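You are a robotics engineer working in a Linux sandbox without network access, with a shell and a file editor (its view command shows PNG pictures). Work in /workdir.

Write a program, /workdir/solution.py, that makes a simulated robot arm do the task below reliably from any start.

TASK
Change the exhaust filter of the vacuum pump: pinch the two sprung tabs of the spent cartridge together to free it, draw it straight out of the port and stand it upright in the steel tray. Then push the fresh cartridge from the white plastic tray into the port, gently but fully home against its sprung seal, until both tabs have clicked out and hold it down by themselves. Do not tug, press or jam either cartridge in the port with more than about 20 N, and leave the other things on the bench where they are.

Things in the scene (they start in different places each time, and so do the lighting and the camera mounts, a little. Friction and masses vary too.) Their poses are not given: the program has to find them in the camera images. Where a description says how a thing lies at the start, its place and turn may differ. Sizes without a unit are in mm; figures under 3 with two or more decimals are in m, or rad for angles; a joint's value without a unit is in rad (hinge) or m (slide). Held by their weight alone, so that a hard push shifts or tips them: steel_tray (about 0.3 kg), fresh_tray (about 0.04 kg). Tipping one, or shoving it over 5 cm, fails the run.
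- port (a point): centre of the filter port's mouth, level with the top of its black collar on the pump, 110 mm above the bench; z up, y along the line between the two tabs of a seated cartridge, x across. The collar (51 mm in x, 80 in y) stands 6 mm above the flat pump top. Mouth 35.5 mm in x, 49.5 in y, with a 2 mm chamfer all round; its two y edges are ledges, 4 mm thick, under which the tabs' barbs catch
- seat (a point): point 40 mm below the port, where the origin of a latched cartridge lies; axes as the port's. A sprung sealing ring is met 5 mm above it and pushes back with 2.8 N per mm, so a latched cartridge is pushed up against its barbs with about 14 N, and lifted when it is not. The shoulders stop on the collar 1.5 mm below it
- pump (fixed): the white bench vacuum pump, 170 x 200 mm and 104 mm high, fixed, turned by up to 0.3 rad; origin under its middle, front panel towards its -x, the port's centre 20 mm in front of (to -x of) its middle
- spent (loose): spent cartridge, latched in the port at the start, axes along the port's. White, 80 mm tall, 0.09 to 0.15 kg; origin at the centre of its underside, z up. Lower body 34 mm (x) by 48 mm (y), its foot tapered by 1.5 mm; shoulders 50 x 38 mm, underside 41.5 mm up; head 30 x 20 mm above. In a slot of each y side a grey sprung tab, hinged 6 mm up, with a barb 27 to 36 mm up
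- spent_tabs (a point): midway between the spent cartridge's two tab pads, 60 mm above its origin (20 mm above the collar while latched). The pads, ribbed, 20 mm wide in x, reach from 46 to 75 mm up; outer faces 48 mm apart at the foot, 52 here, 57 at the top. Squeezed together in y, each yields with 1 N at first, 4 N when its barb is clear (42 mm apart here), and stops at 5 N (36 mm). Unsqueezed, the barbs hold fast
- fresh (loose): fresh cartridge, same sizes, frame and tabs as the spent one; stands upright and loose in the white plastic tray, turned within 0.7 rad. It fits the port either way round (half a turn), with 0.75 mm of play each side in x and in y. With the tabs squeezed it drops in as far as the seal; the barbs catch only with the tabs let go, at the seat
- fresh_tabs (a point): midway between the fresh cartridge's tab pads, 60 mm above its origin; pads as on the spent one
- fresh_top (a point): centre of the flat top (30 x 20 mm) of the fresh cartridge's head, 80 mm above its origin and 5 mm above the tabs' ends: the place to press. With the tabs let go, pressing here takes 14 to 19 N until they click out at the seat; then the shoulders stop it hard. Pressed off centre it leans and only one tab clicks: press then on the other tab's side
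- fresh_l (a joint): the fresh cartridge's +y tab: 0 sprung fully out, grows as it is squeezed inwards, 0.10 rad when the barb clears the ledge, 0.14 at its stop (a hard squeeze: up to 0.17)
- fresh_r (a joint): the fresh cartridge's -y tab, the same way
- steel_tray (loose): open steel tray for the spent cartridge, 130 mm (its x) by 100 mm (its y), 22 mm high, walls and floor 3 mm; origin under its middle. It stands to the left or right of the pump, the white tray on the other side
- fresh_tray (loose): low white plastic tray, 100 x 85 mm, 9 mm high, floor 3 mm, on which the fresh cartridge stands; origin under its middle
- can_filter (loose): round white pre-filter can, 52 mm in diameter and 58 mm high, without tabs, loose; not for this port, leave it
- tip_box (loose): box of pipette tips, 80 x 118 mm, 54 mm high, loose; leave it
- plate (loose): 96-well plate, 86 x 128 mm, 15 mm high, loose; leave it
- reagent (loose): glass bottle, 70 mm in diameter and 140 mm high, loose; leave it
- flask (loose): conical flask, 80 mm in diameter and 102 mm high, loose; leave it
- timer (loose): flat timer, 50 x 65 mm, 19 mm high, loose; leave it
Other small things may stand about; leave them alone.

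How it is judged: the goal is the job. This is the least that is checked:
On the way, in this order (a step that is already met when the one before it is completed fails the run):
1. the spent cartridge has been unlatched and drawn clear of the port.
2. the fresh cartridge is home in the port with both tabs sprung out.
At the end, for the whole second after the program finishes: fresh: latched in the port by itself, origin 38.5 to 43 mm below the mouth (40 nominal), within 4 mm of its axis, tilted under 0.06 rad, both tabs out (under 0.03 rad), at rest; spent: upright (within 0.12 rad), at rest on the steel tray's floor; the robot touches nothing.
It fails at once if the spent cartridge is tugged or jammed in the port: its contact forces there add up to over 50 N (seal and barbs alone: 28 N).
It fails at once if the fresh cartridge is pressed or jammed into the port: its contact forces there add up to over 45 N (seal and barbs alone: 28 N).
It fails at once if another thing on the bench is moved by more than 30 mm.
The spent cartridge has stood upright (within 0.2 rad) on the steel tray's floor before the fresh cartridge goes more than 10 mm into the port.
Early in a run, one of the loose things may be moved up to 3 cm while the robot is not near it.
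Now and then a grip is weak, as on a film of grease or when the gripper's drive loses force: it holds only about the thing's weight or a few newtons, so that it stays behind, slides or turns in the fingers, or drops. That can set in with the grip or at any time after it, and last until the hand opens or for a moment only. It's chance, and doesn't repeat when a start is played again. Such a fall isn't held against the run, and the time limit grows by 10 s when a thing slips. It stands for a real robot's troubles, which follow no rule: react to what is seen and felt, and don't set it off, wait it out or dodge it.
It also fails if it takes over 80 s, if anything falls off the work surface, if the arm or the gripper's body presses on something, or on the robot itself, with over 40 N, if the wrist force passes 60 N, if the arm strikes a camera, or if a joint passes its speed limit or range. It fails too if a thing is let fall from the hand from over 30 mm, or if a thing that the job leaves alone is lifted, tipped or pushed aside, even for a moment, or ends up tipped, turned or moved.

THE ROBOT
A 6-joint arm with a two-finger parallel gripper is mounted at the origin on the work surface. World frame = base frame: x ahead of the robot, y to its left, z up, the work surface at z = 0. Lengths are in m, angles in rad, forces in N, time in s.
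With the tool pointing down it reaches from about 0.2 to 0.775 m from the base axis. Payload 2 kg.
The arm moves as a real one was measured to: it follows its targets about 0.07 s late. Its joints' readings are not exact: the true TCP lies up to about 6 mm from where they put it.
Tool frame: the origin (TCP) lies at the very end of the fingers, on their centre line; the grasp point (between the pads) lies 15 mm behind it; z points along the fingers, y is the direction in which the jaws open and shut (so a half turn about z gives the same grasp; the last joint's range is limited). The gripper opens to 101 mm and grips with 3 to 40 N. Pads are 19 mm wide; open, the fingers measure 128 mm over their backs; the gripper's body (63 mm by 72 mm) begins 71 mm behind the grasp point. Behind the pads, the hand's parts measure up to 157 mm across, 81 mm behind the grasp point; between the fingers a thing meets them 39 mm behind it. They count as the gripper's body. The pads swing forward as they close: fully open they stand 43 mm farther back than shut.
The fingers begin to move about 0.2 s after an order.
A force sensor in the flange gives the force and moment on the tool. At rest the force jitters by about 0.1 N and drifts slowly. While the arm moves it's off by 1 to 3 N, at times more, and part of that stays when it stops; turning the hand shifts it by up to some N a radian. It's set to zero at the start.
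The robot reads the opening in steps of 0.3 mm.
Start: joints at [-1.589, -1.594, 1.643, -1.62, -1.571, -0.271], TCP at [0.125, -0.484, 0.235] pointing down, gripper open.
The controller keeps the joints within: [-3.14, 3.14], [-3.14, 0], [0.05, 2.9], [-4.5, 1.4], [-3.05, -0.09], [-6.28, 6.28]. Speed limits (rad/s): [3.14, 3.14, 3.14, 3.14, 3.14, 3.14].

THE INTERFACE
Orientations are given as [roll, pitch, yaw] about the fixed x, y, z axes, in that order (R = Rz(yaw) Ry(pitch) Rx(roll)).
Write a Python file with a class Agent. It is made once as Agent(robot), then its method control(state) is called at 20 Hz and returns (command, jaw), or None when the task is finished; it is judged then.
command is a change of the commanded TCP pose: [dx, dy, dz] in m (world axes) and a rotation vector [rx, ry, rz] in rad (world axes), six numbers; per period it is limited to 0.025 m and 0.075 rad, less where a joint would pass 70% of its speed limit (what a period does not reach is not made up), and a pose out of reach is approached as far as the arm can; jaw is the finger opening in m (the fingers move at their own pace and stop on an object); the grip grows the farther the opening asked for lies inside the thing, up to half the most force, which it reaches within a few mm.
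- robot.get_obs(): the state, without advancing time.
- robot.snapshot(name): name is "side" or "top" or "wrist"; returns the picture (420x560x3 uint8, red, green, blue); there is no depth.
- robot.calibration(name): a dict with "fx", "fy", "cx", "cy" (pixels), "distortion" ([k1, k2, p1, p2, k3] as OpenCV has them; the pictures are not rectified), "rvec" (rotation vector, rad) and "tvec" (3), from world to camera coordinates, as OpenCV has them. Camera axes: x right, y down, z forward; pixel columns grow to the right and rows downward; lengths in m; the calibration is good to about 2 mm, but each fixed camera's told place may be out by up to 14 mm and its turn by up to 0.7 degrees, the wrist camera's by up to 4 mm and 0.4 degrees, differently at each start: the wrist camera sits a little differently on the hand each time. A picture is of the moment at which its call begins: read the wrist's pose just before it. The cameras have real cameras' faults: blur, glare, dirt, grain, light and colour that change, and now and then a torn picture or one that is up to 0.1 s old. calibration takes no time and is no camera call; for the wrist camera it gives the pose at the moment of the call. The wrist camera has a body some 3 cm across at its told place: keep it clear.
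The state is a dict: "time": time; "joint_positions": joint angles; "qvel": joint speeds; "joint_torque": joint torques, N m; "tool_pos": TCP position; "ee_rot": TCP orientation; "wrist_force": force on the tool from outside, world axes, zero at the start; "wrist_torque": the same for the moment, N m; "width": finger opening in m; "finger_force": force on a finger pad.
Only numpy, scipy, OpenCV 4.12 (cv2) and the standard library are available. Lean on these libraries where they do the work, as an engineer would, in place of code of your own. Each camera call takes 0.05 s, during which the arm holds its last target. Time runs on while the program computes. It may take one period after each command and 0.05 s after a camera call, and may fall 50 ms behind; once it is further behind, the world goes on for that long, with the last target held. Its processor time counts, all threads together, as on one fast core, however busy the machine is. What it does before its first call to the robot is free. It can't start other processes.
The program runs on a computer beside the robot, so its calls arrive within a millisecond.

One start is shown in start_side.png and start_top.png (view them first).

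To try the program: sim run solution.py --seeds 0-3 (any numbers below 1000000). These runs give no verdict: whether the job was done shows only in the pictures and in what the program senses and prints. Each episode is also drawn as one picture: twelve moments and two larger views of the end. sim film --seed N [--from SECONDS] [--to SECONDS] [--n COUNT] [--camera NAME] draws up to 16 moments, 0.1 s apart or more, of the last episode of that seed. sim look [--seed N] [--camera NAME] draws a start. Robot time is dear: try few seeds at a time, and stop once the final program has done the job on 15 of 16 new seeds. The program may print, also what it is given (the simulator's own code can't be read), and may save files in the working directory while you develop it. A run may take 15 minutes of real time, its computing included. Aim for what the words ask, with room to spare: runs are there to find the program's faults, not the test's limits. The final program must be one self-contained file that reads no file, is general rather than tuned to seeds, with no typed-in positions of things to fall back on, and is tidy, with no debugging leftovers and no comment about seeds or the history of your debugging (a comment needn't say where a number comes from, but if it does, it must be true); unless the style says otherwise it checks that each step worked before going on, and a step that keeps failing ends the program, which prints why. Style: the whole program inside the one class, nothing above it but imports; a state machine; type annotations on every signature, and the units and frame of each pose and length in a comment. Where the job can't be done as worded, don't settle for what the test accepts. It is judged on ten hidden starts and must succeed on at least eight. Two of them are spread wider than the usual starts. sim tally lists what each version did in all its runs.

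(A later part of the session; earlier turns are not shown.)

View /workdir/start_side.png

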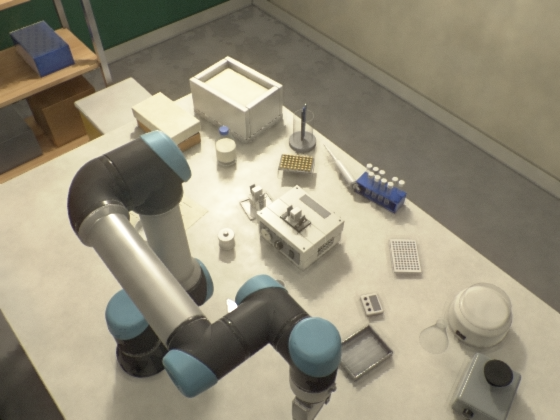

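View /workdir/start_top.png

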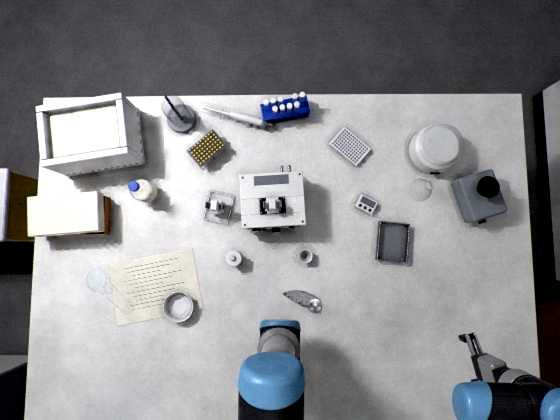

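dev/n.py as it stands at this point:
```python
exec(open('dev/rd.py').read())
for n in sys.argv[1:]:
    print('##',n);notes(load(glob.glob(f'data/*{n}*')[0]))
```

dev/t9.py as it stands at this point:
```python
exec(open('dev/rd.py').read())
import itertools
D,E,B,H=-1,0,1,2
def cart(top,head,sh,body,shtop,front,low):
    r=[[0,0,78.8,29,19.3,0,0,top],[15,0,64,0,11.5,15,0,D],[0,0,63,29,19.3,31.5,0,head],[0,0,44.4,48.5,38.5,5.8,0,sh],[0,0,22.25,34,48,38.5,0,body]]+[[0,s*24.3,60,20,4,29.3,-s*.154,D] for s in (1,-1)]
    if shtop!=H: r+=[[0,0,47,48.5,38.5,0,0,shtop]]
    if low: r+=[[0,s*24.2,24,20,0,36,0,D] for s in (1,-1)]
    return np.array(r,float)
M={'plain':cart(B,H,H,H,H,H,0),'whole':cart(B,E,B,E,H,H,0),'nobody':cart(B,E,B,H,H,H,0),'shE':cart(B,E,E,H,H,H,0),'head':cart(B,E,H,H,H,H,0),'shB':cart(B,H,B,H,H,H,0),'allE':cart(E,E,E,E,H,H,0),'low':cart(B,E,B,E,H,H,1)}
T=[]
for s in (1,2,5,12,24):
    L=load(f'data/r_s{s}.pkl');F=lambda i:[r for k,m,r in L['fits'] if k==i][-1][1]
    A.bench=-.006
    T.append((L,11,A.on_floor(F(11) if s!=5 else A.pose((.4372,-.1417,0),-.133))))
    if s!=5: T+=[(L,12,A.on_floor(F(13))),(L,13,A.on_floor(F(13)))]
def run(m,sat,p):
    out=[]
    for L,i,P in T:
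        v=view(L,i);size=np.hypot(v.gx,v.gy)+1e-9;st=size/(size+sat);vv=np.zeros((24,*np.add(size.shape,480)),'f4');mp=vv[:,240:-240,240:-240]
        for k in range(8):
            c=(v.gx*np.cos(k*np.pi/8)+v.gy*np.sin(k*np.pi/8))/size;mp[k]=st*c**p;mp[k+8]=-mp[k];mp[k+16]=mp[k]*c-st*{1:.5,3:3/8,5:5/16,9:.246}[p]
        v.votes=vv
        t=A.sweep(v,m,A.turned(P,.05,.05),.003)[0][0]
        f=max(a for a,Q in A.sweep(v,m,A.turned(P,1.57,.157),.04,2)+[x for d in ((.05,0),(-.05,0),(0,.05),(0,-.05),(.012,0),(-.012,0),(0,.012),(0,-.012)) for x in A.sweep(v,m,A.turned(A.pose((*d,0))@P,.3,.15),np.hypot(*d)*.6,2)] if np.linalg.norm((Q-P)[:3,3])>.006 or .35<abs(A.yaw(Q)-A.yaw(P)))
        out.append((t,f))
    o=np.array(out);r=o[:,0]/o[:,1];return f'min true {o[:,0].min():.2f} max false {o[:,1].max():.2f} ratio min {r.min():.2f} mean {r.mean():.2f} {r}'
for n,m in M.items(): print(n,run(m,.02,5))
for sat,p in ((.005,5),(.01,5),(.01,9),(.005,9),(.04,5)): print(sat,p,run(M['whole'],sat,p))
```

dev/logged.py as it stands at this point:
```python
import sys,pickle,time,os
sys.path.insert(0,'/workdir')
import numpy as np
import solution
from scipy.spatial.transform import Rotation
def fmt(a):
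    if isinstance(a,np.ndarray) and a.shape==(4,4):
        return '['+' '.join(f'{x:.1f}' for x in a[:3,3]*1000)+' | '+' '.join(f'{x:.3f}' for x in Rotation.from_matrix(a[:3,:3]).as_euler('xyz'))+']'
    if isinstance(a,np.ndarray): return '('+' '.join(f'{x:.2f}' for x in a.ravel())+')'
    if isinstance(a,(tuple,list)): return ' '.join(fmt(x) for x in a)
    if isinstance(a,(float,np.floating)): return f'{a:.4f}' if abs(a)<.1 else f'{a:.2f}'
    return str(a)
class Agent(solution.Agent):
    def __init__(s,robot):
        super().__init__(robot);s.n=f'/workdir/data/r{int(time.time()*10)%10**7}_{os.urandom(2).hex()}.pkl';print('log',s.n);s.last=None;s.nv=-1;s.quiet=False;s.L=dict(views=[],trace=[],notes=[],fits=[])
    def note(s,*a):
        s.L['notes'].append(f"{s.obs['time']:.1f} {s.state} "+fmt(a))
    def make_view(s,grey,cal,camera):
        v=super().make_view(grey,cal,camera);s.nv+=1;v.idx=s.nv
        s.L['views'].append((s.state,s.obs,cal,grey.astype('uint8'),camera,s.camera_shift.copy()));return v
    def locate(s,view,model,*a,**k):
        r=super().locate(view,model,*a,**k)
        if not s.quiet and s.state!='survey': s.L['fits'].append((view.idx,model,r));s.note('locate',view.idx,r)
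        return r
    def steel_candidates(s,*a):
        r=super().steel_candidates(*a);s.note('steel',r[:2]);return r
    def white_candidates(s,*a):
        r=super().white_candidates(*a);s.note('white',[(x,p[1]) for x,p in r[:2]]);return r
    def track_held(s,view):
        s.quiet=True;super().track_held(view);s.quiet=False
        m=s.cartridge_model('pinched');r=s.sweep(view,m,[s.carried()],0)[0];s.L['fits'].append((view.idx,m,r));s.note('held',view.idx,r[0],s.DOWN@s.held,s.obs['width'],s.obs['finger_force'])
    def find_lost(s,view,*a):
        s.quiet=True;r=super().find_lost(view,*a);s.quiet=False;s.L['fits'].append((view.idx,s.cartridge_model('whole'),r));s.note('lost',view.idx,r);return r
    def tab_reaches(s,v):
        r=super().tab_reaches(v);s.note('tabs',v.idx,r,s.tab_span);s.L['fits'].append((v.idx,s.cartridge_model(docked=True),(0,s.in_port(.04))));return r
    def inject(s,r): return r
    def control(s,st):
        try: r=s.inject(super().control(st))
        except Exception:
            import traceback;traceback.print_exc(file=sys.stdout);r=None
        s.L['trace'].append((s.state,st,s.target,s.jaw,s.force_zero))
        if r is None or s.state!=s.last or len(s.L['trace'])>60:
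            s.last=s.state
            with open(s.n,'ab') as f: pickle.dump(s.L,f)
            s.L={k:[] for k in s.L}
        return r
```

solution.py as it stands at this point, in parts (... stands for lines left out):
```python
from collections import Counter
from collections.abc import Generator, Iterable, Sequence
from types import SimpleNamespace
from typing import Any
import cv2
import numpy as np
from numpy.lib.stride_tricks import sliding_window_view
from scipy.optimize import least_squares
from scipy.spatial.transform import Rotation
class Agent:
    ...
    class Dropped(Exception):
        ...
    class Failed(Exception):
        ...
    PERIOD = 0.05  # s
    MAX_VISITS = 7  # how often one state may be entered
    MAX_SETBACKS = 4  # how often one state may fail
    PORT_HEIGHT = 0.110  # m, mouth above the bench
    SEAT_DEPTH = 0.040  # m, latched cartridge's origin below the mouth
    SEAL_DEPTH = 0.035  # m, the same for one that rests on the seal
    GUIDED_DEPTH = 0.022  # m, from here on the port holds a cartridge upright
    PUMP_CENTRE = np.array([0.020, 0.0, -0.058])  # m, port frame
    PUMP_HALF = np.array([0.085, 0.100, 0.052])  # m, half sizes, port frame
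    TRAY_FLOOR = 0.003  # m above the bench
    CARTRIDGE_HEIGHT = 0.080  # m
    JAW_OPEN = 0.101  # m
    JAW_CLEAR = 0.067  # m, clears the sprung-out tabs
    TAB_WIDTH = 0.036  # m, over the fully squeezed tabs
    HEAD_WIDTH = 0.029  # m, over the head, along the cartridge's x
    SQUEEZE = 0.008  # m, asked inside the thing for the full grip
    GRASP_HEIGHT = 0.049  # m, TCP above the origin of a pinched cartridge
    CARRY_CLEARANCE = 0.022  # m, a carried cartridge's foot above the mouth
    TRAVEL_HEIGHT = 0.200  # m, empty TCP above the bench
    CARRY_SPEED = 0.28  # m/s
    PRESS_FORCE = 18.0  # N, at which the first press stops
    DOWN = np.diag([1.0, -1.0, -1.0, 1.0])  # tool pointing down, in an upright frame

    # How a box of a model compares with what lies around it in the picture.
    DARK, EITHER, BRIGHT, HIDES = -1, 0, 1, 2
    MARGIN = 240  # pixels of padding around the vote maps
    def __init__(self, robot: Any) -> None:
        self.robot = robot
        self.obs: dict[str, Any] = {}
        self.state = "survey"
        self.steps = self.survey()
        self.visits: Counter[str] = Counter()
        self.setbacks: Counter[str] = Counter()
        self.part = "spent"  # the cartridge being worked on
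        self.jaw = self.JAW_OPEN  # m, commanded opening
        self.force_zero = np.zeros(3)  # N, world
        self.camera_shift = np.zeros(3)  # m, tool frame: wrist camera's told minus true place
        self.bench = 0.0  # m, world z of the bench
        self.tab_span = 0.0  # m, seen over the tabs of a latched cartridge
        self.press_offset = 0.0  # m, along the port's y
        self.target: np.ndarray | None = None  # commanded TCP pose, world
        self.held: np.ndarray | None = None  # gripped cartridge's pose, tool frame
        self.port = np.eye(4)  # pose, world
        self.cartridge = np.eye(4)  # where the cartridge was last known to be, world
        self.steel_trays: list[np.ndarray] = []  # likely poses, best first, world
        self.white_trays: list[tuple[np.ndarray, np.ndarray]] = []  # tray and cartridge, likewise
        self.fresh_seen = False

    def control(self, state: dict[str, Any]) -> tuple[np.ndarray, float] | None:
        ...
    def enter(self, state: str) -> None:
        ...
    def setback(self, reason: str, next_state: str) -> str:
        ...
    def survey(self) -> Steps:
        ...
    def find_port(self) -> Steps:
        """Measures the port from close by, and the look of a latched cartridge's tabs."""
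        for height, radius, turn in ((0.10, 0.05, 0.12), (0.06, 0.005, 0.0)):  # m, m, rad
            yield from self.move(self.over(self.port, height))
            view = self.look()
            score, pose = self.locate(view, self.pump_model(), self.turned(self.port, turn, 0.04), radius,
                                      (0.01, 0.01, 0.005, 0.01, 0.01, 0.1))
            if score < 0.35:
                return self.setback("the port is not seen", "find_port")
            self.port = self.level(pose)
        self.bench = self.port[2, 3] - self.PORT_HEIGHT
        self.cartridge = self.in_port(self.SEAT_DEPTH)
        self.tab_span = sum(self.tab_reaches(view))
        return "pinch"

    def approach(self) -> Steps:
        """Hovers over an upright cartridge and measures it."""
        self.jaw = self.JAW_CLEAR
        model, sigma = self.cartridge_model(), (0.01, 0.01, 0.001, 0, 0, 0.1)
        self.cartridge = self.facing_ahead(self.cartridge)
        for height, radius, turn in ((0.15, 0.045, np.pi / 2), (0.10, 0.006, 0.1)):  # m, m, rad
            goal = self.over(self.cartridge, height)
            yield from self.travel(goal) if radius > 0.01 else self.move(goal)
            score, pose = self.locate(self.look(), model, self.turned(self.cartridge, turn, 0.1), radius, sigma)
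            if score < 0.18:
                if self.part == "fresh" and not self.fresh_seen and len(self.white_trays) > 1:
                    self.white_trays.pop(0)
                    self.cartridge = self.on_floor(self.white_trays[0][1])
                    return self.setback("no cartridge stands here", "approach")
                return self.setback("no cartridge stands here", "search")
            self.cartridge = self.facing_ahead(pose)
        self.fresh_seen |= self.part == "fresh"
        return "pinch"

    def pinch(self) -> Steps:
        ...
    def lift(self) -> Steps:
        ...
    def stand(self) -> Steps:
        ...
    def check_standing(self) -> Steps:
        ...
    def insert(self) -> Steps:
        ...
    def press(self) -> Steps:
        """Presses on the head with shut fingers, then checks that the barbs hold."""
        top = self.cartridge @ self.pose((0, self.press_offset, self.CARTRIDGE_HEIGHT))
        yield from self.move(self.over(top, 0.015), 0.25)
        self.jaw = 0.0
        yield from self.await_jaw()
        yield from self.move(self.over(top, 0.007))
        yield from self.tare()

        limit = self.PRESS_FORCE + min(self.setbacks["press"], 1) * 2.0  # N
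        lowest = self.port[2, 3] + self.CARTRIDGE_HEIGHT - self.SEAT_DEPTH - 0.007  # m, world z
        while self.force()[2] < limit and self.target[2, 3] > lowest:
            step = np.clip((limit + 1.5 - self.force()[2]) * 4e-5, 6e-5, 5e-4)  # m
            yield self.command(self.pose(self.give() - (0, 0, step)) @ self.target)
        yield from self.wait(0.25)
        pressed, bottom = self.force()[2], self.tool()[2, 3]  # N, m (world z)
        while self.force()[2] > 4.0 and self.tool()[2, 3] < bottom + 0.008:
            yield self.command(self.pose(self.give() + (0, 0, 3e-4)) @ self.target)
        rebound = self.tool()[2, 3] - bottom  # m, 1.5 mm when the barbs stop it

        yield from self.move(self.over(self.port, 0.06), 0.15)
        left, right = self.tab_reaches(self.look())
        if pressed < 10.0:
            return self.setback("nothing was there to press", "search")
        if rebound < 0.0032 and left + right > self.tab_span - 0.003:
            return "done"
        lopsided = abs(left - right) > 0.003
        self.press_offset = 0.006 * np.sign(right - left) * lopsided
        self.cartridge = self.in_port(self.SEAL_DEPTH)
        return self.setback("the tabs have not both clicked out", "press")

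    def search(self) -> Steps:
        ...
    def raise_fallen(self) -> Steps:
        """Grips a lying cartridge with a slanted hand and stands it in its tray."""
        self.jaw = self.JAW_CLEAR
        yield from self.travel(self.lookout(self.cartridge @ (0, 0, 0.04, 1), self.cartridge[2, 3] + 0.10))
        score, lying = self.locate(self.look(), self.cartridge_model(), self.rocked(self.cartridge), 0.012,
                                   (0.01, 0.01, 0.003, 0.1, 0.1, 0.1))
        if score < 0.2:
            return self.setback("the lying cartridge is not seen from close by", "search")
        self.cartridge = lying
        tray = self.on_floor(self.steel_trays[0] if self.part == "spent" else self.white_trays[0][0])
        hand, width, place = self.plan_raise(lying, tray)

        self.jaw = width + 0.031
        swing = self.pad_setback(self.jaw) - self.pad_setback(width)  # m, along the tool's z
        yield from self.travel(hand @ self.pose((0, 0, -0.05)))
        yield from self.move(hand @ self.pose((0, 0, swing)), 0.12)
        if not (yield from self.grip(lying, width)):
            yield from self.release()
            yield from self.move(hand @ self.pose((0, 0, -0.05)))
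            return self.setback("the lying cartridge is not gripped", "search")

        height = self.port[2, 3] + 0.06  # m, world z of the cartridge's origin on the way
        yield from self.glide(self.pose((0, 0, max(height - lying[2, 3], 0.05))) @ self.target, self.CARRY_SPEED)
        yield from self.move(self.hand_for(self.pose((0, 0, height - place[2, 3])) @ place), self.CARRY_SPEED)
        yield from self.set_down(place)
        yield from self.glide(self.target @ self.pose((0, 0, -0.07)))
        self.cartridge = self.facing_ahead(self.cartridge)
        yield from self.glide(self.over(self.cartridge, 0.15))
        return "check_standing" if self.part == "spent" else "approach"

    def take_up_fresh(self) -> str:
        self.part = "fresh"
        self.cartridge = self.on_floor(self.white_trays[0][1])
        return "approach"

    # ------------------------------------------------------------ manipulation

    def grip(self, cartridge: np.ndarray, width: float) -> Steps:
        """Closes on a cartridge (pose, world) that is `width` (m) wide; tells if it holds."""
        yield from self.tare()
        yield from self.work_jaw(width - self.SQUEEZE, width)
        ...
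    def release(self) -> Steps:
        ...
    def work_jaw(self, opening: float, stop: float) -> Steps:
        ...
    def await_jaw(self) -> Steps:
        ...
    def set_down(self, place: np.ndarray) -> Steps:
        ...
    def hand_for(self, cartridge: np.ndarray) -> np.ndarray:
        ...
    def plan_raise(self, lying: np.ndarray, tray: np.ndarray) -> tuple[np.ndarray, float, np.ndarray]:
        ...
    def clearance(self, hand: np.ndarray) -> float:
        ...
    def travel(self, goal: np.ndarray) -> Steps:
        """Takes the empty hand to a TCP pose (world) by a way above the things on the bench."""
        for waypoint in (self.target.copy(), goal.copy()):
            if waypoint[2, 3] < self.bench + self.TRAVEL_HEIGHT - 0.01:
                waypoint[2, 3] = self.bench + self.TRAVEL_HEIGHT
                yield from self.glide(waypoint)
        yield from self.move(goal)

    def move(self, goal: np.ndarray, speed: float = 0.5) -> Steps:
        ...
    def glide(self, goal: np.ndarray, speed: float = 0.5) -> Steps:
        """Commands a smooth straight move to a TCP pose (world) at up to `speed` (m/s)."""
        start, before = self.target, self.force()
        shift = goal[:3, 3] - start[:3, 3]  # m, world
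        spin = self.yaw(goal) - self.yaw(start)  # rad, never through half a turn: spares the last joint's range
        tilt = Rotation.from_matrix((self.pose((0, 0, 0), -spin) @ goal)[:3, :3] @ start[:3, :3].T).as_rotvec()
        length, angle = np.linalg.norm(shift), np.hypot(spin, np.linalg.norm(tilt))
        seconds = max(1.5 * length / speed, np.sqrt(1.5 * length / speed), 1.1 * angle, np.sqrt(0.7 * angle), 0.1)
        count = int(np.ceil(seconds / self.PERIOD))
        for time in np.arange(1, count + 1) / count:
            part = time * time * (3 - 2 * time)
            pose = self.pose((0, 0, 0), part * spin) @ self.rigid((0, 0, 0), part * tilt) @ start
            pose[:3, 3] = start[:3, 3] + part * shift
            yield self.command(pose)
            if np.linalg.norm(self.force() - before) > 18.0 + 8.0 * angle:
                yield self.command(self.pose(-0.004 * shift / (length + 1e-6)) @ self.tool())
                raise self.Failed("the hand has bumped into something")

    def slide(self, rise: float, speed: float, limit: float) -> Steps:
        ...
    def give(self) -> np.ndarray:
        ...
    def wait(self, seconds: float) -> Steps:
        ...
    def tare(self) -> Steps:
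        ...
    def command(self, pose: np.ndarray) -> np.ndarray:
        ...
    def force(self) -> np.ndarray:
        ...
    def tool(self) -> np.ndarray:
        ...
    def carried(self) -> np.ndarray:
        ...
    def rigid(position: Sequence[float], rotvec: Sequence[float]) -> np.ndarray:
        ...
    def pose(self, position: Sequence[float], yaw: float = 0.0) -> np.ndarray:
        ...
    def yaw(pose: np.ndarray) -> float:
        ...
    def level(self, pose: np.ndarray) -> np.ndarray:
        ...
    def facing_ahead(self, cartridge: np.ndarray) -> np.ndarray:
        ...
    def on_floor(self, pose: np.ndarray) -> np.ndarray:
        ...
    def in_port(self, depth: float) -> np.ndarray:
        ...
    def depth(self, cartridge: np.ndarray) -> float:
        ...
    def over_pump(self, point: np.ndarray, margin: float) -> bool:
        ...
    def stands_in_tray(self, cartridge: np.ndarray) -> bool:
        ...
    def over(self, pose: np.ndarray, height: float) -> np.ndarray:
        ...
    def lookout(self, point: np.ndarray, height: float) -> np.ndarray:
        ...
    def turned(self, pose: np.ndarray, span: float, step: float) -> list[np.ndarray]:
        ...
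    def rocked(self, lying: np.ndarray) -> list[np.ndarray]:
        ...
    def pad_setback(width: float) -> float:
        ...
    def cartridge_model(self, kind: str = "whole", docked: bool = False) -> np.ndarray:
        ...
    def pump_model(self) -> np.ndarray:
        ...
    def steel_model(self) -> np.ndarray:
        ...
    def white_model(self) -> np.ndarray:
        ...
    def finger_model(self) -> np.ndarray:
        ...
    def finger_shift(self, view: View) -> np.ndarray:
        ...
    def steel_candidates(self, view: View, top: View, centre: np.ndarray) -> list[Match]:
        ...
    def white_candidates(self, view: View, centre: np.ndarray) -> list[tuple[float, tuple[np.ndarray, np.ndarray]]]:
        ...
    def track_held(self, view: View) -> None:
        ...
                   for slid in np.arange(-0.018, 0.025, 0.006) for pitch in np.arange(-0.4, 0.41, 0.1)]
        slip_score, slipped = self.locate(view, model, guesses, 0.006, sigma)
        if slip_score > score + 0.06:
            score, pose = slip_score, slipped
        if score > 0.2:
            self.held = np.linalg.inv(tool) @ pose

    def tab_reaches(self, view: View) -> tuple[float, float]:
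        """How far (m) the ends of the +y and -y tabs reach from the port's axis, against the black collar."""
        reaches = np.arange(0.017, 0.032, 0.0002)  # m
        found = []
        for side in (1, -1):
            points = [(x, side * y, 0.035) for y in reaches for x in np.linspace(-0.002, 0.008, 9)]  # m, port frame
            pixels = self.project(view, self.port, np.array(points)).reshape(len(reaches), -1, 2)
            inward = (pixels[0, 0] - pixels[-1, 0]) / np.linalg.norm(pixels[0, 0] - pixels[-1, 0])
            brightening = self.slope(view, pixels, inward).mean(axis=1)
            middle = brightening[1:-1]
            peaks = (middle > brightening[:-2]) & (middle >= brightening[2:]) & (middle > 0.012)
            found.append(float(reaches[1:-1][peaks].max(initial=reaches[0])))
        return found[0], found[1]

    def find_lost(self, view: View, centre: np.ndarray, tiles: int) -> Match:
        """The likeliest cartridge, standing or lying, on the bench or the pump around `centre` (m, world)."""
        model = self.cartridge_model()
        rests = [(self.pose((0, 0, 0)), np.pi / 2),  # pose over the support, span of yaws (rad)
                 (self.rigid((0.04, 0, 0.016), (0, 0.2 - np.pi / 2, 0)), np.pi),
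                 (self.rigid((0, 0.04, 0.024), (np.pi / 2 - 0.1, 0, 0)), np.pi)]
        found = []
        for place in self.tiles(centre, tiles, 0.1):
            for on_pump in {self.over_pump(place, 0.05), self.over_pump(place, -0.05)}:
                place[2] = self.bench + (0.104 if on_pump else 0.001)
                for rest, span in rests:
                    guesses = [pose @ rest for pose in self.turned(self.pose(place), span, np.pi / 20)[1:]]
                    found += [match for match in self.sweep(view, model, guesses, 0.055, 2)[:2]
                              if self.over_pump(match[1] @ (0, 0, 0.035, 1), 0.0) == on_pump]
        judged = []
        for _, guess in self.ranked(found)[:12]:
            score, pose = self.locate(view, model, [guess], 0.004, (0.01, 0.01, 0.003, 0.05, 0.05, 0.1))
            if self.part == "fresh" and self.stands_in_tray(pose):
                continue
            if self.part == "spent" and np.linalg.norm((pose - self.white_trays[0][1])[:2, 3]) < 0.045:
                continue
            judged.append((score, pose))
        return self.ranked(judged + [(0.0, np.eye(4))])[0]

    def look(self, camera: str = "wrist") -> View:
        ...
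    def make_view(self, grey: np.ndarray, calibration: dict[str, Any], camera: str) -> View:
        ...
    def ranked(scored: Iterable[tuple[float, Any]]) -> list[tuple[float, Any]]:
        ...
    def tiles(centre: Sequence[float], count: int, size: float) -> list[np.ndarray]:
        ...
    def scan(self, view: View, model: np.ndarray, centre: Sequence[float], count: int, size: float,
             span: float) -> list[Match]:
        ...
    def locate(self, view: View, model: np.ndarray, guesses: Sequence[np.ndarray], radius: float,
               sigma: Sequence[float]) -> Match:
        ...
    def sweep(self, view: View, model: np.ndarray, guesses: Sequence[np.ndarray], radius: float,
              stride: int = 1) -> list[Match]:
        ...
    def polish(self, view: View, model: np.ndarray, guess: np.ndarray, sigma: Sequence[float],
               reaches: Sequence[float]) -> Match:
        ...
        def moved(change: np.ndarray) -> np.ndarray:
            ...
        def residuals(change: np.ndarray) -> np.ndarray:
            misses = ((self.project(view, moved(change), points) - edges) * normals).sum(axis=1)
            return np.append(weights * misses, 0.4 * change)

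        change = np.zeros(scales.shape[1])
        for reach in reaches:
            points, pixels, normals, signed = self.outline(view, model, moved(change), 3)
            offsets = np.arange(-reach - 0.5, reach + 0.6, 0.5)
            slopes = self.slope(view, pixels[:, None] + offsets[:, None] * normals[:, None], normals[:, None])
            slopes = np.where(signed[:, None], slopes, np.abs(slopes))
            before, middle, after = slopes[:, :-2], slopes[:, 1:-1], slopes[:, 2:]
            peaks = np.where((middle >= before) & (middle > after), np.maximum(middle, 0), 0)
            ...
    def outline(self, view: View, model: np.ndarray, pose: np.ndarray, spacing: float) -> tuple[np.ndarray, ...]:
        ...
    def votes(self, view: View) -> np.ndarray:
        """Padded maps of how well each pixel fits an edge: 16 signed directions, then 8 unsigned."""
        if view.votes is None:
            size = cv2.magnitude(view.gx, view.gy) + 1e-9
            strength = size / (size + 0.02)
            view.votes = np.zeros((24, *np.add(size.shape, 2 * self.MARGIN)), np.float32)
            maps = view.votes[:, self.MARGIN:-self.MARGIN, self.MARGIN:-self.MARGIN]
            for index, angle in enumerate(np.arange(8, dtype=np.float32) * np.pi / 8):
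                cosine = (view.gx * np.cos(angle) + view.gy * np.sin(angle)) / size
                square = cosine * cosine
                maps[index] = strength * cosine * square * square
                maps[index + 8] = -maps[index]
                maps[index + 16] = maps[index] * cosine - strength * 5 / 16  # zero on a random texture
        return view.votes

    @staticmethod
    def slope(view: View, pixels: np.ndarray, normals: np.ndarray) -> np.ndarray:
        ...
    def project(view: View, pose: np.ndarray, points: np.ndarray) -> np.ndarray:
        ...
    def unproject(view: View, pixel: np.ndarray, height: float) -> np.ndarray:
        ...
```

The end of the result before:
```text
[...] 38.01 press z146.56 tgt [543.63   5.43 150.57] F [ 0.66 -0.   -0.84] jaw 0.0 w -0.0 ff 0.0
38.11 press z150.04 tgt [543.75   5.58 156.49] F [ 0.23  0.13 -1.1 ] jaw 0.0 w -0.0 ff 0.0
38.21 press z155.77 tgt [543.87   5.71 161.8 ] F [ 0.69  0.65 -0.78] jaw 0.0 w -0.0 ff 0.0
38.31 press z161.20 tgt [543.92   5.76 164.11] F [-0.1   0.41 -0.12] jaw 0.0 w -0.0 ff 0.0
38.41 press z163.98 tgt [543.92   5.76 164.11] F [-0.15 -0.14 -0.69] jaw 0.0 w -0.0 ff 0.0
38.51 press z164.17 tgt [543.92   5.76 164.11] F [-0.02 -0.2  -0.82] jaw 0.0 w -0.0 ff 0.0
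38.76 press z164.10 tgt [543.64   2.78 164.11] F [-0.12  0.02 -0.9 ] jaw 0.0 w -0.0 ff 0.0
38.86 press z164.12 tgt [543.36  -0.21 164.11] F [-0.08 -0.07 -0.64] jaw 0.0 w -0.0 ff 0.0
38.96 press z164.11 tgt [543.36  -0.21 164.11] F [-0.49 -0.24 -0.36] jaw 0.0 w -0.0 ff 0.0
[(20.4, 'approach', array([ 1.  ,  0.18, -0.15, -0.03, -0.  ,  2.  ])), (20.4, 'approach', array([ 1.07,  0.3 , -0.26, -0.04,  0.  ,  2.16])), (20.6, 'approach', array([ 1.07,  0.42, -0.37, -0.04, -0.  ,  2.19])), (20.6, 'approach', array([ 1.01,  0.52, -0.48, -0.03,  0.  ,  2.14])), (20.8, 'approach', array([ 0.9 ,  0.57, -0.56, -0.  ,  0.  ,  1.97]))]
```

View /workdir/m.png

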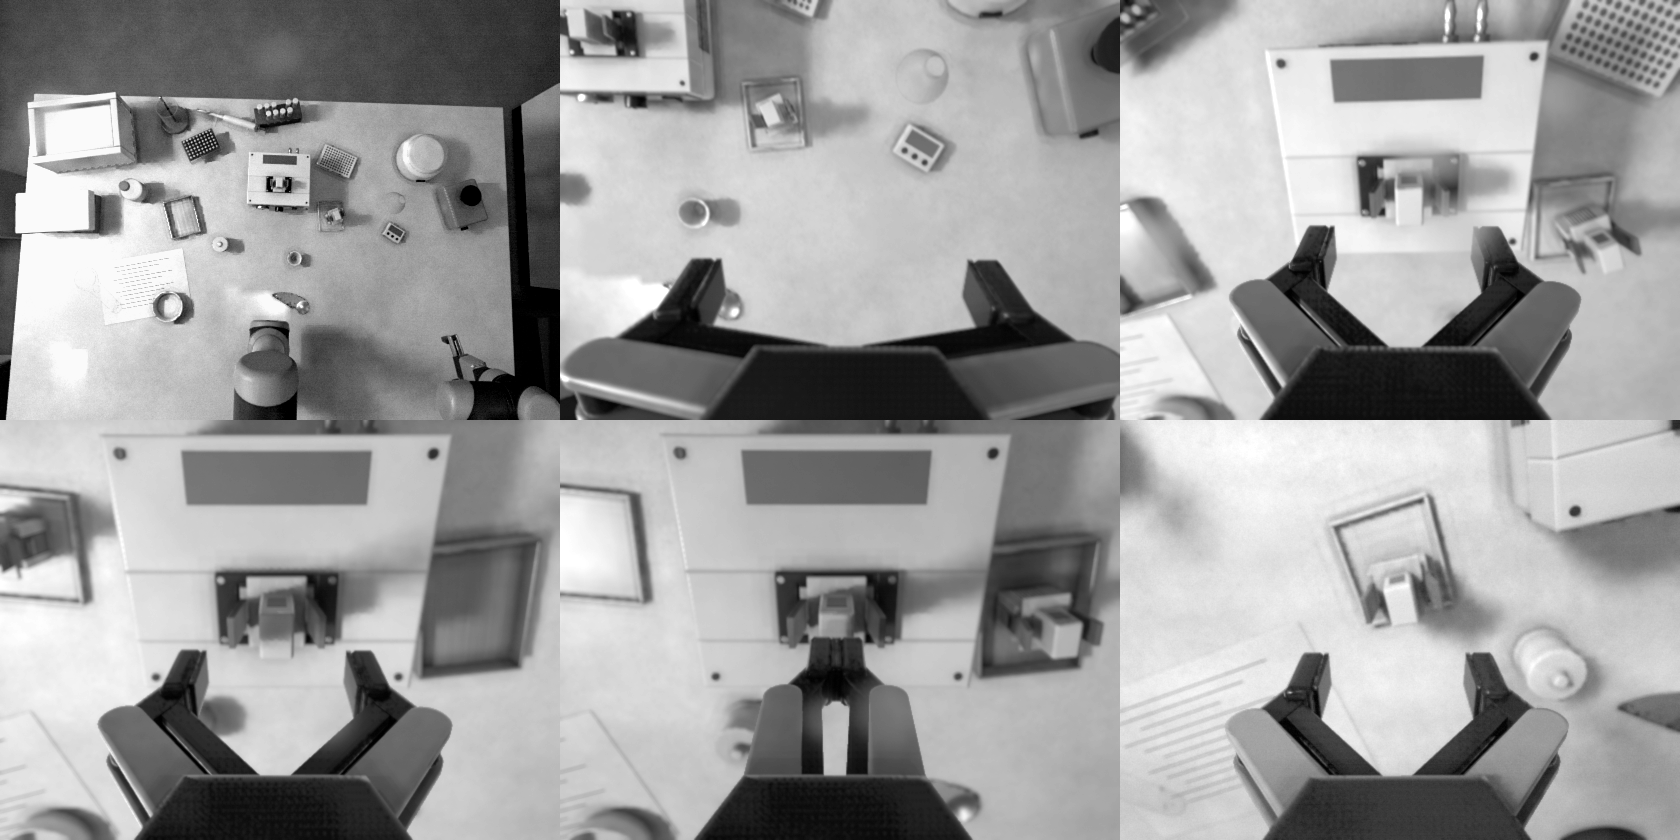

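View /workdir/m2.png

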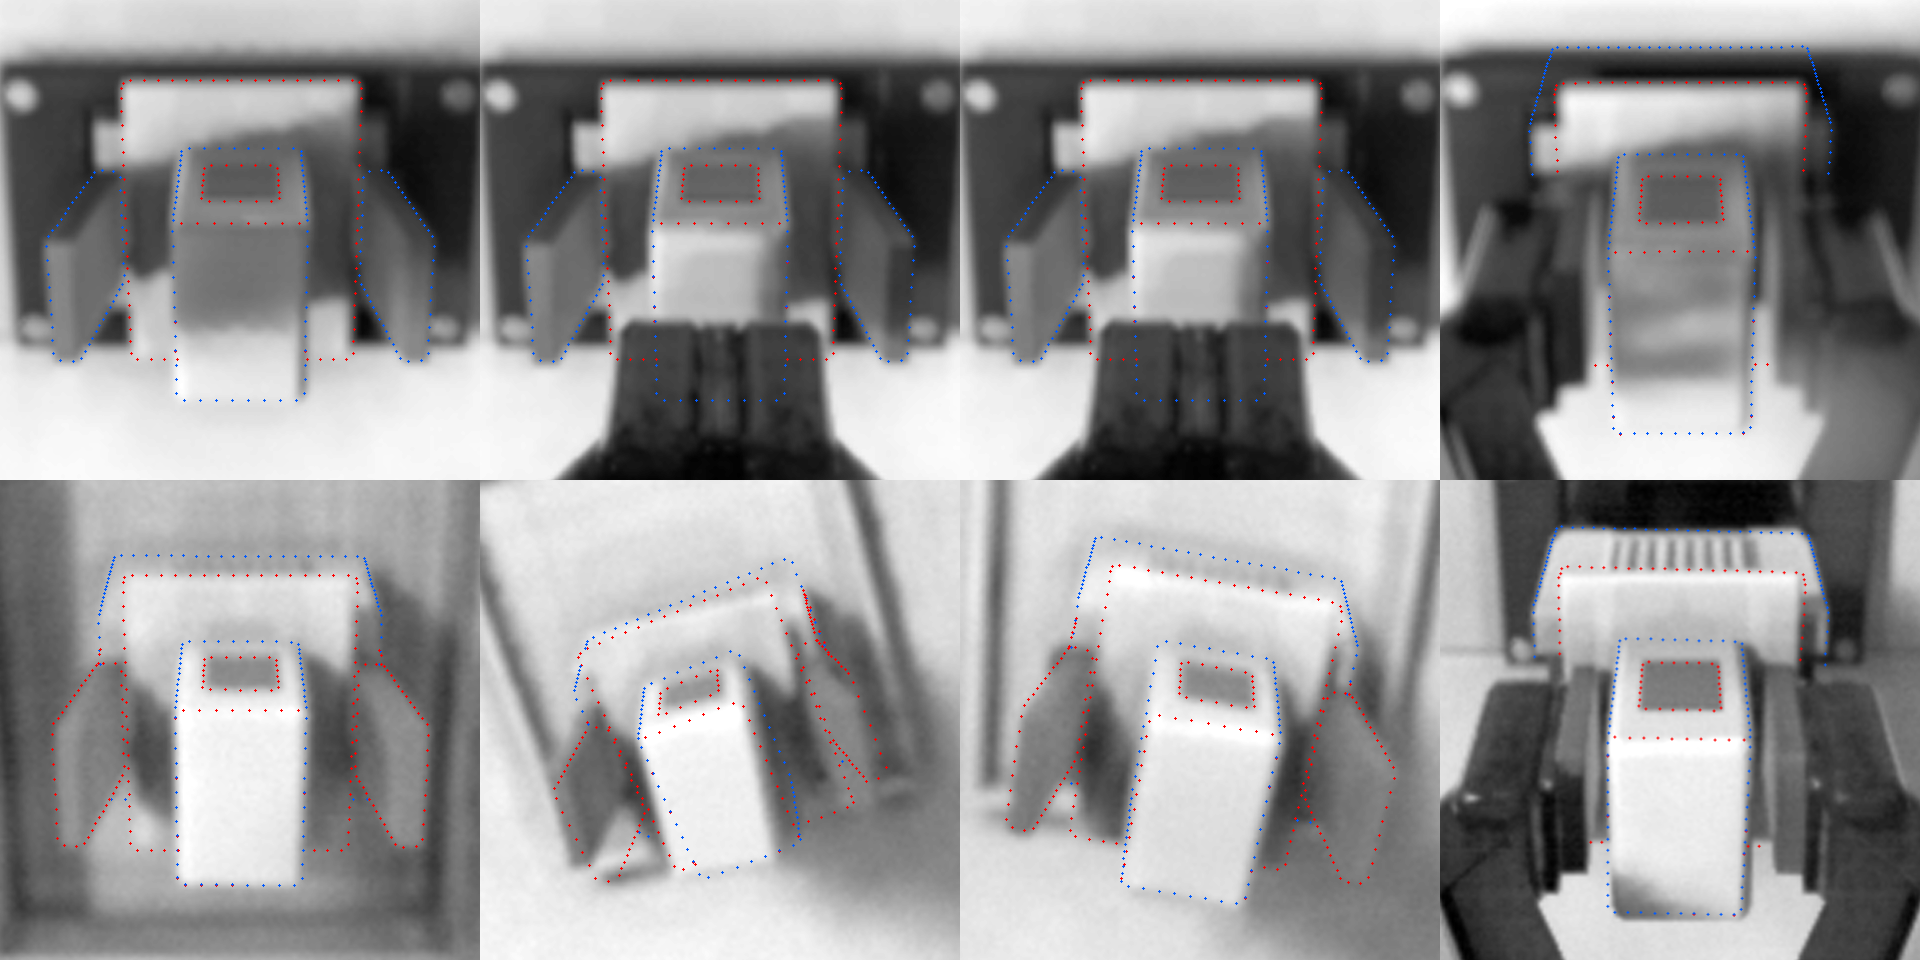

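```bash
cd /workdir; python3 -c "
exec(open('dev/rd.py').read())
G=lambda n:load(glob.glob(f'data/*{n}*')[0])
L=G('c2f3');print(L['views'][4][5]*1000);v=view(L,4);print(fmt(A.tool()))
P=A.pose((.6365,-.0225,.11),-.028)
for z in (0,-.006):
  r=A.sweep(v,A.pump_model(),A.turned(A.pose((0,0,z))@P,.12,.04),.05);print(fmt(r[:3]))
  print(fmt(A.polish(v,A.pump_model(),r[0][1],(0.01, 0.01, 0.005, 0.01, 0.01, 0.1),(6,4,2.5,1.5))))
print(fmt(A.scan(view(L,0),A.pump_model(),(.49,0,.11),4,.14,.7)[:1]))
"
cat > dev/t9.py <<'E'
exec(open('dev/rd.py').read())
G=lambda n:load(glob.glob(f'data/*{n}*')[0])
T=[];A.bench=-.006
for s in (1,2,5,12,24):
    L=load(f'data/r_s{s}.pkl');F=lambda i:[r for k,m,r in L['fits'] if k==i][-1][1]
    T.append((L,11,A.on_floor(F(11) if s!=5 else A.pose((.4372,-.1417,0),-.133))))
    if s!=5: T+=[(L,12,A.on_floor(F(13))),(L,13,A.on_floor(F(13)))]
for n in ('e538','f0c0','6f15'):
    L=G(n);F=lambda i:[r for k,m,r in L['fits'] if k==i][-1][1]
    T+=[(L,8,F(8)),(L,9,F(10)),(L,10,F(10))]
def run(m,sat,p,mix):
    out=[]
    for L,i,P in T:
        v=view(L,i);size=np.hypot(v.gx,v.gy)+1e-9;st=size/(size+sat);vv=np.zeros((24,*np.add(size.shape,480)),'f4');mp=vv[:,240:-240,240:-240]
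        for k in range(8):
            c=(v.gx*np.cos(k*np.pi/8)+v.gy*np.sin(k*np.pi/8))/size;sg=st*c**p;mp[k+16]=sg*c-st*{1:.5,3:3/8,5:5/16,9:.246}[p];mp[k]=(1-mix)*sg+mix*mp[k+16];mp[k+8]=-(1-mix)*sg+mix*mp[k+16]
        v.votes=vv
        t=A.sweep(v,m,A.turned(P,.05,.05),.003)[0][0]
        f=max(a for a,Q in A.sweep(v,m,A.turned(P,1.57,.157),.04,2)+[x for d in ((.05,0),(-.05,0),(0,.05),(0,-.05),(.012,0),(-.012,0),(0,.012),(0,-.012)) for x in A.sweep(v,m,A.turned(A.pose((*d,0))@P,.3,.15),np.hypot(*d)*.6,2)] if np.linalg.norm((Q-P)[:3,3])>.006 or .35<abs(A.yaw(Q)-A.yaw(P)))
        out.append((t,f))
    o=np.array(out);r=o[:,0]/o[:,1];return f'min true {o[:,0].min():.2f} max false {o[:,1].max():.2f} ratio {np.sort(r)[:5]} mean {r.mean():.2f}'
m=A.cartridge_model()
if __name__=='__main__':
  for a in ((.02,5,0),(.02,5,.4),(.02,5,.6),(.02,5,.8),(.02,9,.6),(.01,9,.6),(.04,9,.6)): print(a,run(m,*a))
  m2=m.copy();m2[3,7]=0;print('shE',run(m2,.02,9,.5))
  m2=np.vstack([m]+[[0,s*26.6,74.4,20,4,0,0,0] for s in (1,-1)]);print('tabend',run(m2,.02,9,.5))
  m2=np.vstack([m,[0,0,47,48.5,38.5,0,0,0]]);print('shtop',run(m2,.02,9,.5))
E
python3 dev/t9.py
```

```text
[ 0.26  1.42 -1.46]
[636.6 -22.7 209.8 | -3.142 0.000 -0.028]
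0.36 [612.6 -26.0 110.0 | 0.000 0.000 0.012] 0.35 [610.8 -29.2 110.0 | 0.000 0.000 -0.028] 0.30 [611.6 -31.6 110.0 | 0.000 0.000 0.052]
0.18 [610.2 -27.8 104.2 | 0.002 0.010 -0.003]
0.42 [615.8 -27.7 104.0 | 0.000 0.000 0.012] 0.42 [614.9 -26.9 104.0 | 0.000 0.000 -0.028] 0.32 [615.6 -32.6 104.0 | 0.000 0.000 0.052]
0.73 [618.0 -27.8 104.2 | -0.006 0.016 -0.001]
0.78 [636.5 -22.5 110.0 | 0.000 0.000 -0.028]
(0.02, 5, 0) min true 0.21 max false 0.21 ratio [1.13 1.21 1.21 1.25 1.36] mean 1.71
(0.02, 5, 0.4) min true 0.23 max false 0.18 ratio [1.55 1.62 1.71 1.71 1.74] mean 1.99
(0.02, 5, 0.6) min true 0.24 max false 0.17 ratio [1.77 1.77 1.82 1.84 1.86] mean 2.08
(0.02, 5, 0.8) min true 0.25 max false 0.17 ratio [1.66 1.73 1.85 1.92 1.92] mean 2.08
(0.02, 9, 0.6) min true 0.23 max false 0.18 ratio [1.62 1.75 1.8  1.85 1.87] mean 2.03
(0.01, 9, 0.6) min true 0.26 max false 0.20 ratio [1.59 1.71 1.76 1.81 1.85] mean 1.98
(0.04, 9, 0.6) min true 0.20 max false 0.14 ratio [1.68 1.69 1.82 1.82 1.87] mean 2.08
shE min true 0.23 max false 0.18 ratio [1.56 1.58 1.73 1.74 1.77] mean 1.95
tabend min true 0.22 max false 0.19 ratio [1.61 1.7  1.75 1.77 1.78] mean 1.99
shtop min true 0.21 max false 0.19 ratio [1.42 1.5  1.6  1.61 1.64] mean 1.83
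```

```bash
cd /workdir; cat > dev/ed.py <<'E'
s=open('/workdir/solution.py').read()
def rep(a,b):
    global s
    assert s.count(a)>=1,a
    s=s.replace(a,b)
def between(a,b,new):
    global s
    i=s.index(a);j=s.index(b,i);s=s[:i]+new+s[j:]
def save(): open('/workdir/solution.py','w').write(s)
E
python3 - <<'E'
exec(open('dev/ed.py').read())
between("                square = cosine * cosine","        return view.votes",'''                square = cosine * cosine
                signed = strength * cosine * square * square
                unsigned = signed * cosine - strength * (5 / 16)  # zero on a random texture
                maps[index] = 0.55 * unsigned + 0.45 * signed  # a shadow can turn an edge's contrast round
                maps[index + 8] = 0.55 * unsigned - 0.45 * signed
                maps[index + 16] = unsigned
''')
rep("slopes = np.where(signed[:, None], slopes, np.abs(slopes))","slopes = np.maximum(slopes, -slopes * np.where(signed, 0.2, 1.0)[:, None])")
rep("np.where((middle >= before) & (middle > after), np.maximum(middle, 0), 0)","np.where((middle >= before) & (middle > after), middle, 0)")
between("        for height, radius, turn in ((0.10, 0.05, 0.12)",'        return "pinch"','''        for height, radius, turn in ((0.10, 0.05, 0.12), (self.CHECK_HEIGHT, 0.004, 0.0)):  # m, m, rad
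            yield from self.move(self.over(self.port, height))
            view = self.look()
            guesses = [pose for error in (-0.006, 0.0, 0.006)  # m, of the arm's height
                       for pose in self.turned(self.in_port(error), turn, 0.02)]
            score, pose = self.locate(view, self.pump_model(), guesses, radius, (0.01, 0.01, 0.005, 0.01, 0.01, 0.1))
            if score < 0.35:
                return self.setback("the port is not seen", "survey")
            self.port = self.level(pose)
        self.bench = self.port[2, 3] - self.PORT_HEIGHT
        self.cartridge = self.in_port(self.SEAT_DEPTH)
        self.latched_tabs = self.tab_profiles(view)
''')
rep("    TRAVEL_HEIGHT","    CHECK_HEIGHT = 0.060  # m, TCP above the mouth while the tabs are looked at\n    TRAVEL_HEIGHT") if False else None
rep("    TRAVEL_HEIGHT = ","    CHECK_HEIGHT = 0.060  # m, TCP above the mouth while the tabs are looked at\n    TRAVEL_HEIGHT = ")
rep("        self.tab_span = 0.0  # m, seen over the tabs of a latched cartridge\n","        self.latched_tabs: list[np.ndarray] = []  # how the tabs of a latched cartridge look\n")
between("    def tab_reaches","    def find_lost",'''    def tab_profiles(self, view: View) -> list[np.ndarray]:
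        """Brightness slopes across the +y and the -y tab of a seated cartridge, going outwards."""
        reaches = np.arange(0.011, 0.035, self.TAB_STEP)  # m, port frame
        profiles = []
        for side in (1, -1):
            points = [(x, side * y, 0.035) for y in reaches for x in np.linspace(-0.001, 0.008, 9)]  # m, port frame
            pixels = self.project(view, self.port, np.array(points)).reshape(len(reaches), -1, 2)
            outward = pixels[-1, 0] - pixels[0, 0]
            profiles.append(self.slope(view, pixels, outward / np.linalg.norm(outward)).mean(axis=1))
        return [np.tanh(profile / 0.05).astype(np.float32) for profile in profiles]

    def tab_shifts(self, view: View) -> np.ndarray:
        """How far (m) the ends of the +y and the -y tab stand inside those of a latched cartridge."""
        first, last = (round(length / self.TAB_STEP) for length in (0.010, 0.021))  # the tab's end in a profile
        shifts = []
        for latched, now in zip(self.latched_tabs, self.tab_profiles(view)):
            likeness = cv2.matchTemplate(now, latched[first:last], cv2.TM_CCORR_NORMED)
            shifts.append((first - likeness.argmax()) * self.TAB_STEP)
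        return np.array(shifts)

''')
rep("    CARRY_SPEED =","    TAB_STEP = 0.0002  # m, between the samples of a tab's profile\n    CARRY_SPEED =")
between("        yield from self.move(self.over(self.port, 0.06), 0.15)",'        self.cartridge = self.in_port(self.SEAL_DEPTH)\n        return self.setback("the tabs have not','''        yield from self.move(self.over(self.port, self.CHECK_HEIGHT), 0.15)
        if pressed < 10.0:
            return self.setback("nothing was there to press", "search")
        self.jaw = self.JAW_CLEAR  # the hand then casts the shadow it cast on the spent cartridge
        yield from self.await_jaw()
        left, right = self.tab_shifts(self.look())  # m
        if rebound < 0.0032 and left + right < 0.003:
            return "done"
        self.press_offset = 0.006 * np.sign(left - right) * (abs(left - right) > 0.003)
''')
# approach: look until the pose stands still
between('''        self.cartridge = self.facing_ahead(self.cartridge)
        for height''','        self.fresh_seen |=','''        self.cartridge = self.facing_ahead(self.cartridge)
        yield from self.travel(self.over(self.cartridge, 0.15))
        for radius, turn in ((0.045, np.pi / 2), (0.012, 0.3), (0.012, 0.3)):  # m, rad
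            score, pose = self.locate(self.look(), model, self.turned(self.cartridge, turn, 0.075), radius, sigma)
            if score < 0.19:
                if self.part == "fresh" and not self.fresh_seen and len(self.white_trays) > 1:
                    self.white_trays.pop(0)
                    self.cartridge = self.on_floor(self.white_trays[0][1])
                    return self.setback("no cartridge stands here", "approach")
                return self.setback("no cartridge stands here", "search")
            change = np.linalg.inv(self.cartridge) @ pose
            self.cartridge = self.facing_ahead(pose)
            if radius < 0.02 and np.linalg.norm(change[:2, 3]) < 0.003 and abs(self.yaw(change)) < 0.06:
                break
            yield from self.move(self.over(self.cartridge, 0.10))
''')
rep("1.1 * angle, np.sqrt(0.7 * angle), 0.1)","np.sqrt(0.7 * angle), 0.1,\n                      1.0 * angle + 1.2 * length)")
save()
s=open('dev/logged.py').read()
a=s.index("    def tab_reaches");b=s.index("    def inject")
s=s[:a]+"""    def tab_shifts(s,v):
        r=super().tab_shifts(v);s.note('tabs',v.idx,r*1000);s.L['fits'].append((v.idx,s.cartridge_model(docked=True),(0,s.in_port(.04))));return r
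"""+s[b:]
open('dev/logged.py','w').write(s)
E
cat > dev/t10.py <<'E'
exec(open('dev/rd.py').read())
G=lambda n:load(glob.glob(f'data/*{n}*')[0])
for n in ('s1.','s2.','s5.','s12','s24','e538','f0c0','6f15','c2f3'):
    L=G(n);F=lambda i:[r for k,m,r in L['fits'] if k==i][0 if n[0]!='s' else -1][1];print('---',n)
    top=view(L,0);P=A.scan(top,A.pump_model(),(.49,0,.11),4,.14,.7);print('top',fmt(P[0]),round(P[1][0],2));A.port=P[0][1]
    for i,side in ((2,-1),(3,1)):
        v=view(L,i);c=np.array([.49,A.port[1,3]+side*.29,0]);print(fmt([(a,p[:2,3]) for a,p in A.steel_candidates(v,top,c)[:2]]),'||',fmt([(a,p[1][:2,3]) for a,p in A.white_candidates(v,c)[:2]]))
    r=A.locate(view(L,4),A.pump_model(),[p for e in (-.006,0,.006) for p in A.turned(A.in_port(e),.12,.02)],.05,(0.01, 0.01, 0.005, 0.01, 0.01, 0.1));print('port',fmt(r))
    if n=='c2f3': continue
    A.port=A.level(F(5));A.latched_tabs=A.tab_profiles(view(L,5))
    print('tabs',[A.tab_shifts(view(L,i))*1000 for i in ((18,20) if n[0]=='s' else (14,))])
    for i in ((8,10,15,16,17) if n[0]=='s' else (6,7,11,12,13)):
        v=view(L,i);A.held=A.DOWN@A.pose((0,0,-.044 if n[0]=='s' else -.049));A.track_held(v);print(' held',i,fmt((A.sweep(v,A.cartridge_model('pinched'),[A.carried()],0)[0][0],A.DOWN@A.held)))
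E
python3 dev/t10.py
```

```text
--- s1.
top 0.58 [571.0 39.9 110.0 | 0.000 0.000 0.269] 0.3
0.43 (0.39 -0.38) 0.35 (0.26 -0.12) || 0.66 (0.40 -0.38) 0.32 (0.28 -0.11)
0.82 (0.58 0.33) 0.36 (0.26 0.46) || 0.40 (0.59 0.35) 0.35 (0.30 0.21)
port 0.59 [579.5 21.1 103.6 | 0.003 0.016 0.289]
tabs [array([3.2, 3.2]), array([-0.2,  0. ])]
 held 8 0.47 [-0.4 0.9 -42.8 | 0.016 0.011 0.001]
 held 10 0.42 [-0.9 1.1 -43.1 | 0.014 0.015 -0.020]
 held 15 0.36 [-1.3 0.9 -47.2 | 0.005 0.016 -0.032]
 held 16 0.47 [-0.5 0.4 -46.1 | 0.007 0.009 -0.001]
 held 17 0.41 [-0.5 0.2 -46.1 | 0.003 0.015 0.002]
--- s2.
top 0.57 [570.2 -4.9 110.0 | 0.000 0.000 -0.248] 0.34
0.70 (0.60 -0.24) 0.35 (0.58 -0.14) || 0.42 (0.45 -0.37) 0.38 (0.60 -0.26)
0.34 (0.52 0.37) 0.26 (0.33 0.32) || 0.52 (0.55 0.36) 0.30 (0.51 0.34)
port 0.60 [554.4 -8.5 103.7 | -0.012 0.012 -0.229]
tabs [array([0.6, 2. ]), array([-0.4, -0.6])]
 held 8 0.39 [0.2 -0.5 -40.4 | -0.005 0.024 -0.003]
 held 10 0.31 [-1.3 -0.2 -40.6 | -0.002 0.042 -0.012]
 held 15 0.43 [-2.2 -0.6 -48.6 | -0.016 0.014 -0.020]
 held 16 0.42 [0.3 -0.2 -43.8 | -0.004 0.019 -0.007]
 held 17 0.30 [-0.2 -1.0 -43.0 | -0.015 0.034 0.005]
--- s5.
top 0.60 [608.5 20.4 110.0 | 0.000 0.000 -0.140] 0.32
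0.72 (0.44 -0.15) 0.50 (0.57 -0.13) || 0.40 (0.44 -0.38) 0.36 (0.42 -0.17)
0.35 (0.71 0.24) 0.31 (0.50 0.27) || 0.53 (0.51 0.29) 0.28 (0.61 0.41)
port 0.62 [608.5 19.9 104.0 | -0.004 0.017 -0.113]
tabs [array([ 1.8, -1.2]), array([ 2. , -1.4])]
 held 8 0.45 [0.2 -0.8 -40.5 | -0.018 0.014 -0.002]
 held 10 0.39 [-1.2 -0.5 -39.5 | -0.012 0.040 -0.002]
 held 15 0.22 [-22.4 -2.6 -67.3 | 0.021 0.431 -0.004]
 held 16 0.21 [-32.5 4.7 -45.5 | 0.023 0.457 0.006]
 held 17 0.22 [-24.6 -7.5 -62.9 | -0.010 0.401 0.020]
--- s12
top 0.56 [555.7 39.0 110.0 | 0.000 0.000 -0.199] 0.35
0.46 (0.54 -0.40) 0.41 (0.51 -0.11) || 0.59 (0.56 -0.39) 0.35 (0.41 -0.41)
0.73 (0.49 0.38) 0.58 (0.48 0.37) || 0.40 (0.47 0.36) 0.35 (0.52 0.39)
port 0.61 [553.4 30.3 103.4 | -0.009 0.016 -0.176]
tabs [array([3.4, 3.2]), array([-0.2,  0.2])]
 held 8 0.45 [-0.5 1.1 -41.9 | 0.012 0.013 -0.018]
 held 10 0.45 [-0.9 1.1 -42.3 | 0.012 0.014 -0.025]
 held 15 0.39 [-0.9 1.3 -48.1 | 0.010 0.007 -0.045]
 held 16 0.44 [-1.1 0.9 -48.9 | 0.004 0.005 -0.026]
 held 17 0.37 [-0.7 0.5 -48.3 | 0.000 0.007 -0.016]
--- s24
top 0.61 [551.5 10.9 110.0 | 0.000 0.000 0.011] 0.27
0.88 (0.46 -0.38) 0.52 (0.57 -0.15) || 0.45 (0.46 -0.37) 0.36 (0.50 -0.39)
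0.31 (0.56 0.24) 0.27 (0.60 0.15) || 0.53 (0.55 0.24) 0.23 (0.57 0.41)
port 0.60 [561.5 -5.7 104.3 | 0.001 0.017 0.023]
tabs [array([3.2, 4.2]), array([-0.2, -0.4])]
 held 8 0.41 [-0.1 0.7 -41.7 | 0.012 0.017 -0.003]
 held 10 0.39 [-2.4 0.7 -46.2 | -0.001 0.015 -0.034]
 held 15 0.37 [-0.5 -0.8 -43.0 | -0.013 0.031 0.004]
 held 16 0.41 [0.7 0.5 -43.4 | 0.006 0.013 -0.005]
 held 17 0.33 [0.8 -0.2 -41.1 | -0.003 0.030 0.006]
--- e538
top 0.63 [545.6 28.1 110.0 | 0.000 0.000 -0.106] 0.37
0.77 (0.46 -0.18) 0.58 (0.58 -0.15) || 0.44 (0.46 -0.17) 0.32 (0.42 -0.43)
0.38 (0.52 0.54) 0.35 (0.60 0.23) || 0.50 (0.60 0.23) 0.27 (0.58 0.43)
port 0.62 [544.2 5.8 103.8 | -0.005 0.017 -0.095]
tabs [array([-0.2,  2.8])]
 held 6 0.40 [0.2 0.0 -47.6 | 0.000 0.017 -0.008]
 held 7 0.38 [-0.9 0.1 -47.3 | 0.001 0.030 -0.009]
 held 11 0.37 [-1.0 -0.1 -48.1 | -0.005 0.024 -0.020]
 held 12 0.36 [1.1 0.1 -45.6 | 0.002 -0.005 -0.008]
 held 13 0.30 [1.6 0.8 -45.0 | 0.012 0.012 0.002]
--- f0c0
top 0.60 [608.5 20.4 110.0 | 0.000 0.000 -0.140] 0.32
0.73 (0.44 -0.15) 0.50 (0.57 -0.13) || 0.40 (0.44 -0.38) 0.37 (0.41 -0.15)
0.37 (0.71 0.24) 0.31 (0.50 0.27) || 0.52 (0.51 0.29) 0.28 (0.62 0.41)
port 0.62 [608.5 19.9 103.9 | -0.004 0.017 -0.113]
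tabs [array([-0.2,  0. ])]
 held 6 0.46 [-0.1 -0.7 -48.9 | -0.013 0.015 -0.000]
 held 7 0.39 [-1.1 -0.5 -48.2 | -0.010 0.033 -0.001]
 held 11 0.35 [-0.9 -0.2 -48.8 | -0.000 0.018 0.009]
 held 12 0.46 [0.4 -0.4 -47.8 | -0.007 0.008 0.002]
 held 13 0.38 [0.5 -0.5 -48.0 | -0.011 0.009 0.003]
--- 6f15
top 0.61 [541.2 -10.4 110.0 | 0.000 0.000 0.059] 0.37
0.78 (0.49 -0.30) 0.36 (0.52 -0.16) || 0.43 (0.54 -0.30) 0.41 (0.41 -0.38)
0.38 (0.44 0.20) 0.25 (0.64 0.45) || 0.51 (0.44 0.19) 0.28 (0.42 0.23)
port 0.61 [551.9 -5.2 103.9 | 0.006 0.012 0.074]
tabs [array([0., 0.])]
 held 6 0.45 [-0.9 1.1 -51.8 | 0.008 0.006 -0.021]
 held 7 0.37 [-1.5 1.0 -48.3 | 0.012 0.035 -0.001]
 held 11 0.37 [-1.9 0.7 -49.2 | -0.000 0.021 -0.024]
 held 12 0.45 [-0.5 0.7 -48.9 | 0.000 0.004 -0.021]
 held 13 0.37 [-0.2 0.6 -49.4 | 0.001 -0.000 -0.006]
--- c2f3
top 0.61 [636.7 -23.3 110.0 | 0.000 0.000 -0.020] 0.26
0.37 (0.54 -0.22) 0.25 (0.44 -0.43) || 0.57 (0.53 -0.22) 0.47 (0.49 -0.42)
0.68 (0.49 0.30) 0.42 (0.50 0.27) || 0.47 (0.53 0.28) 0.41 (0.48 0.30)
port 0.17 [614.1 -27.9 104.7 | 0.016 0.018 -0.005]
```

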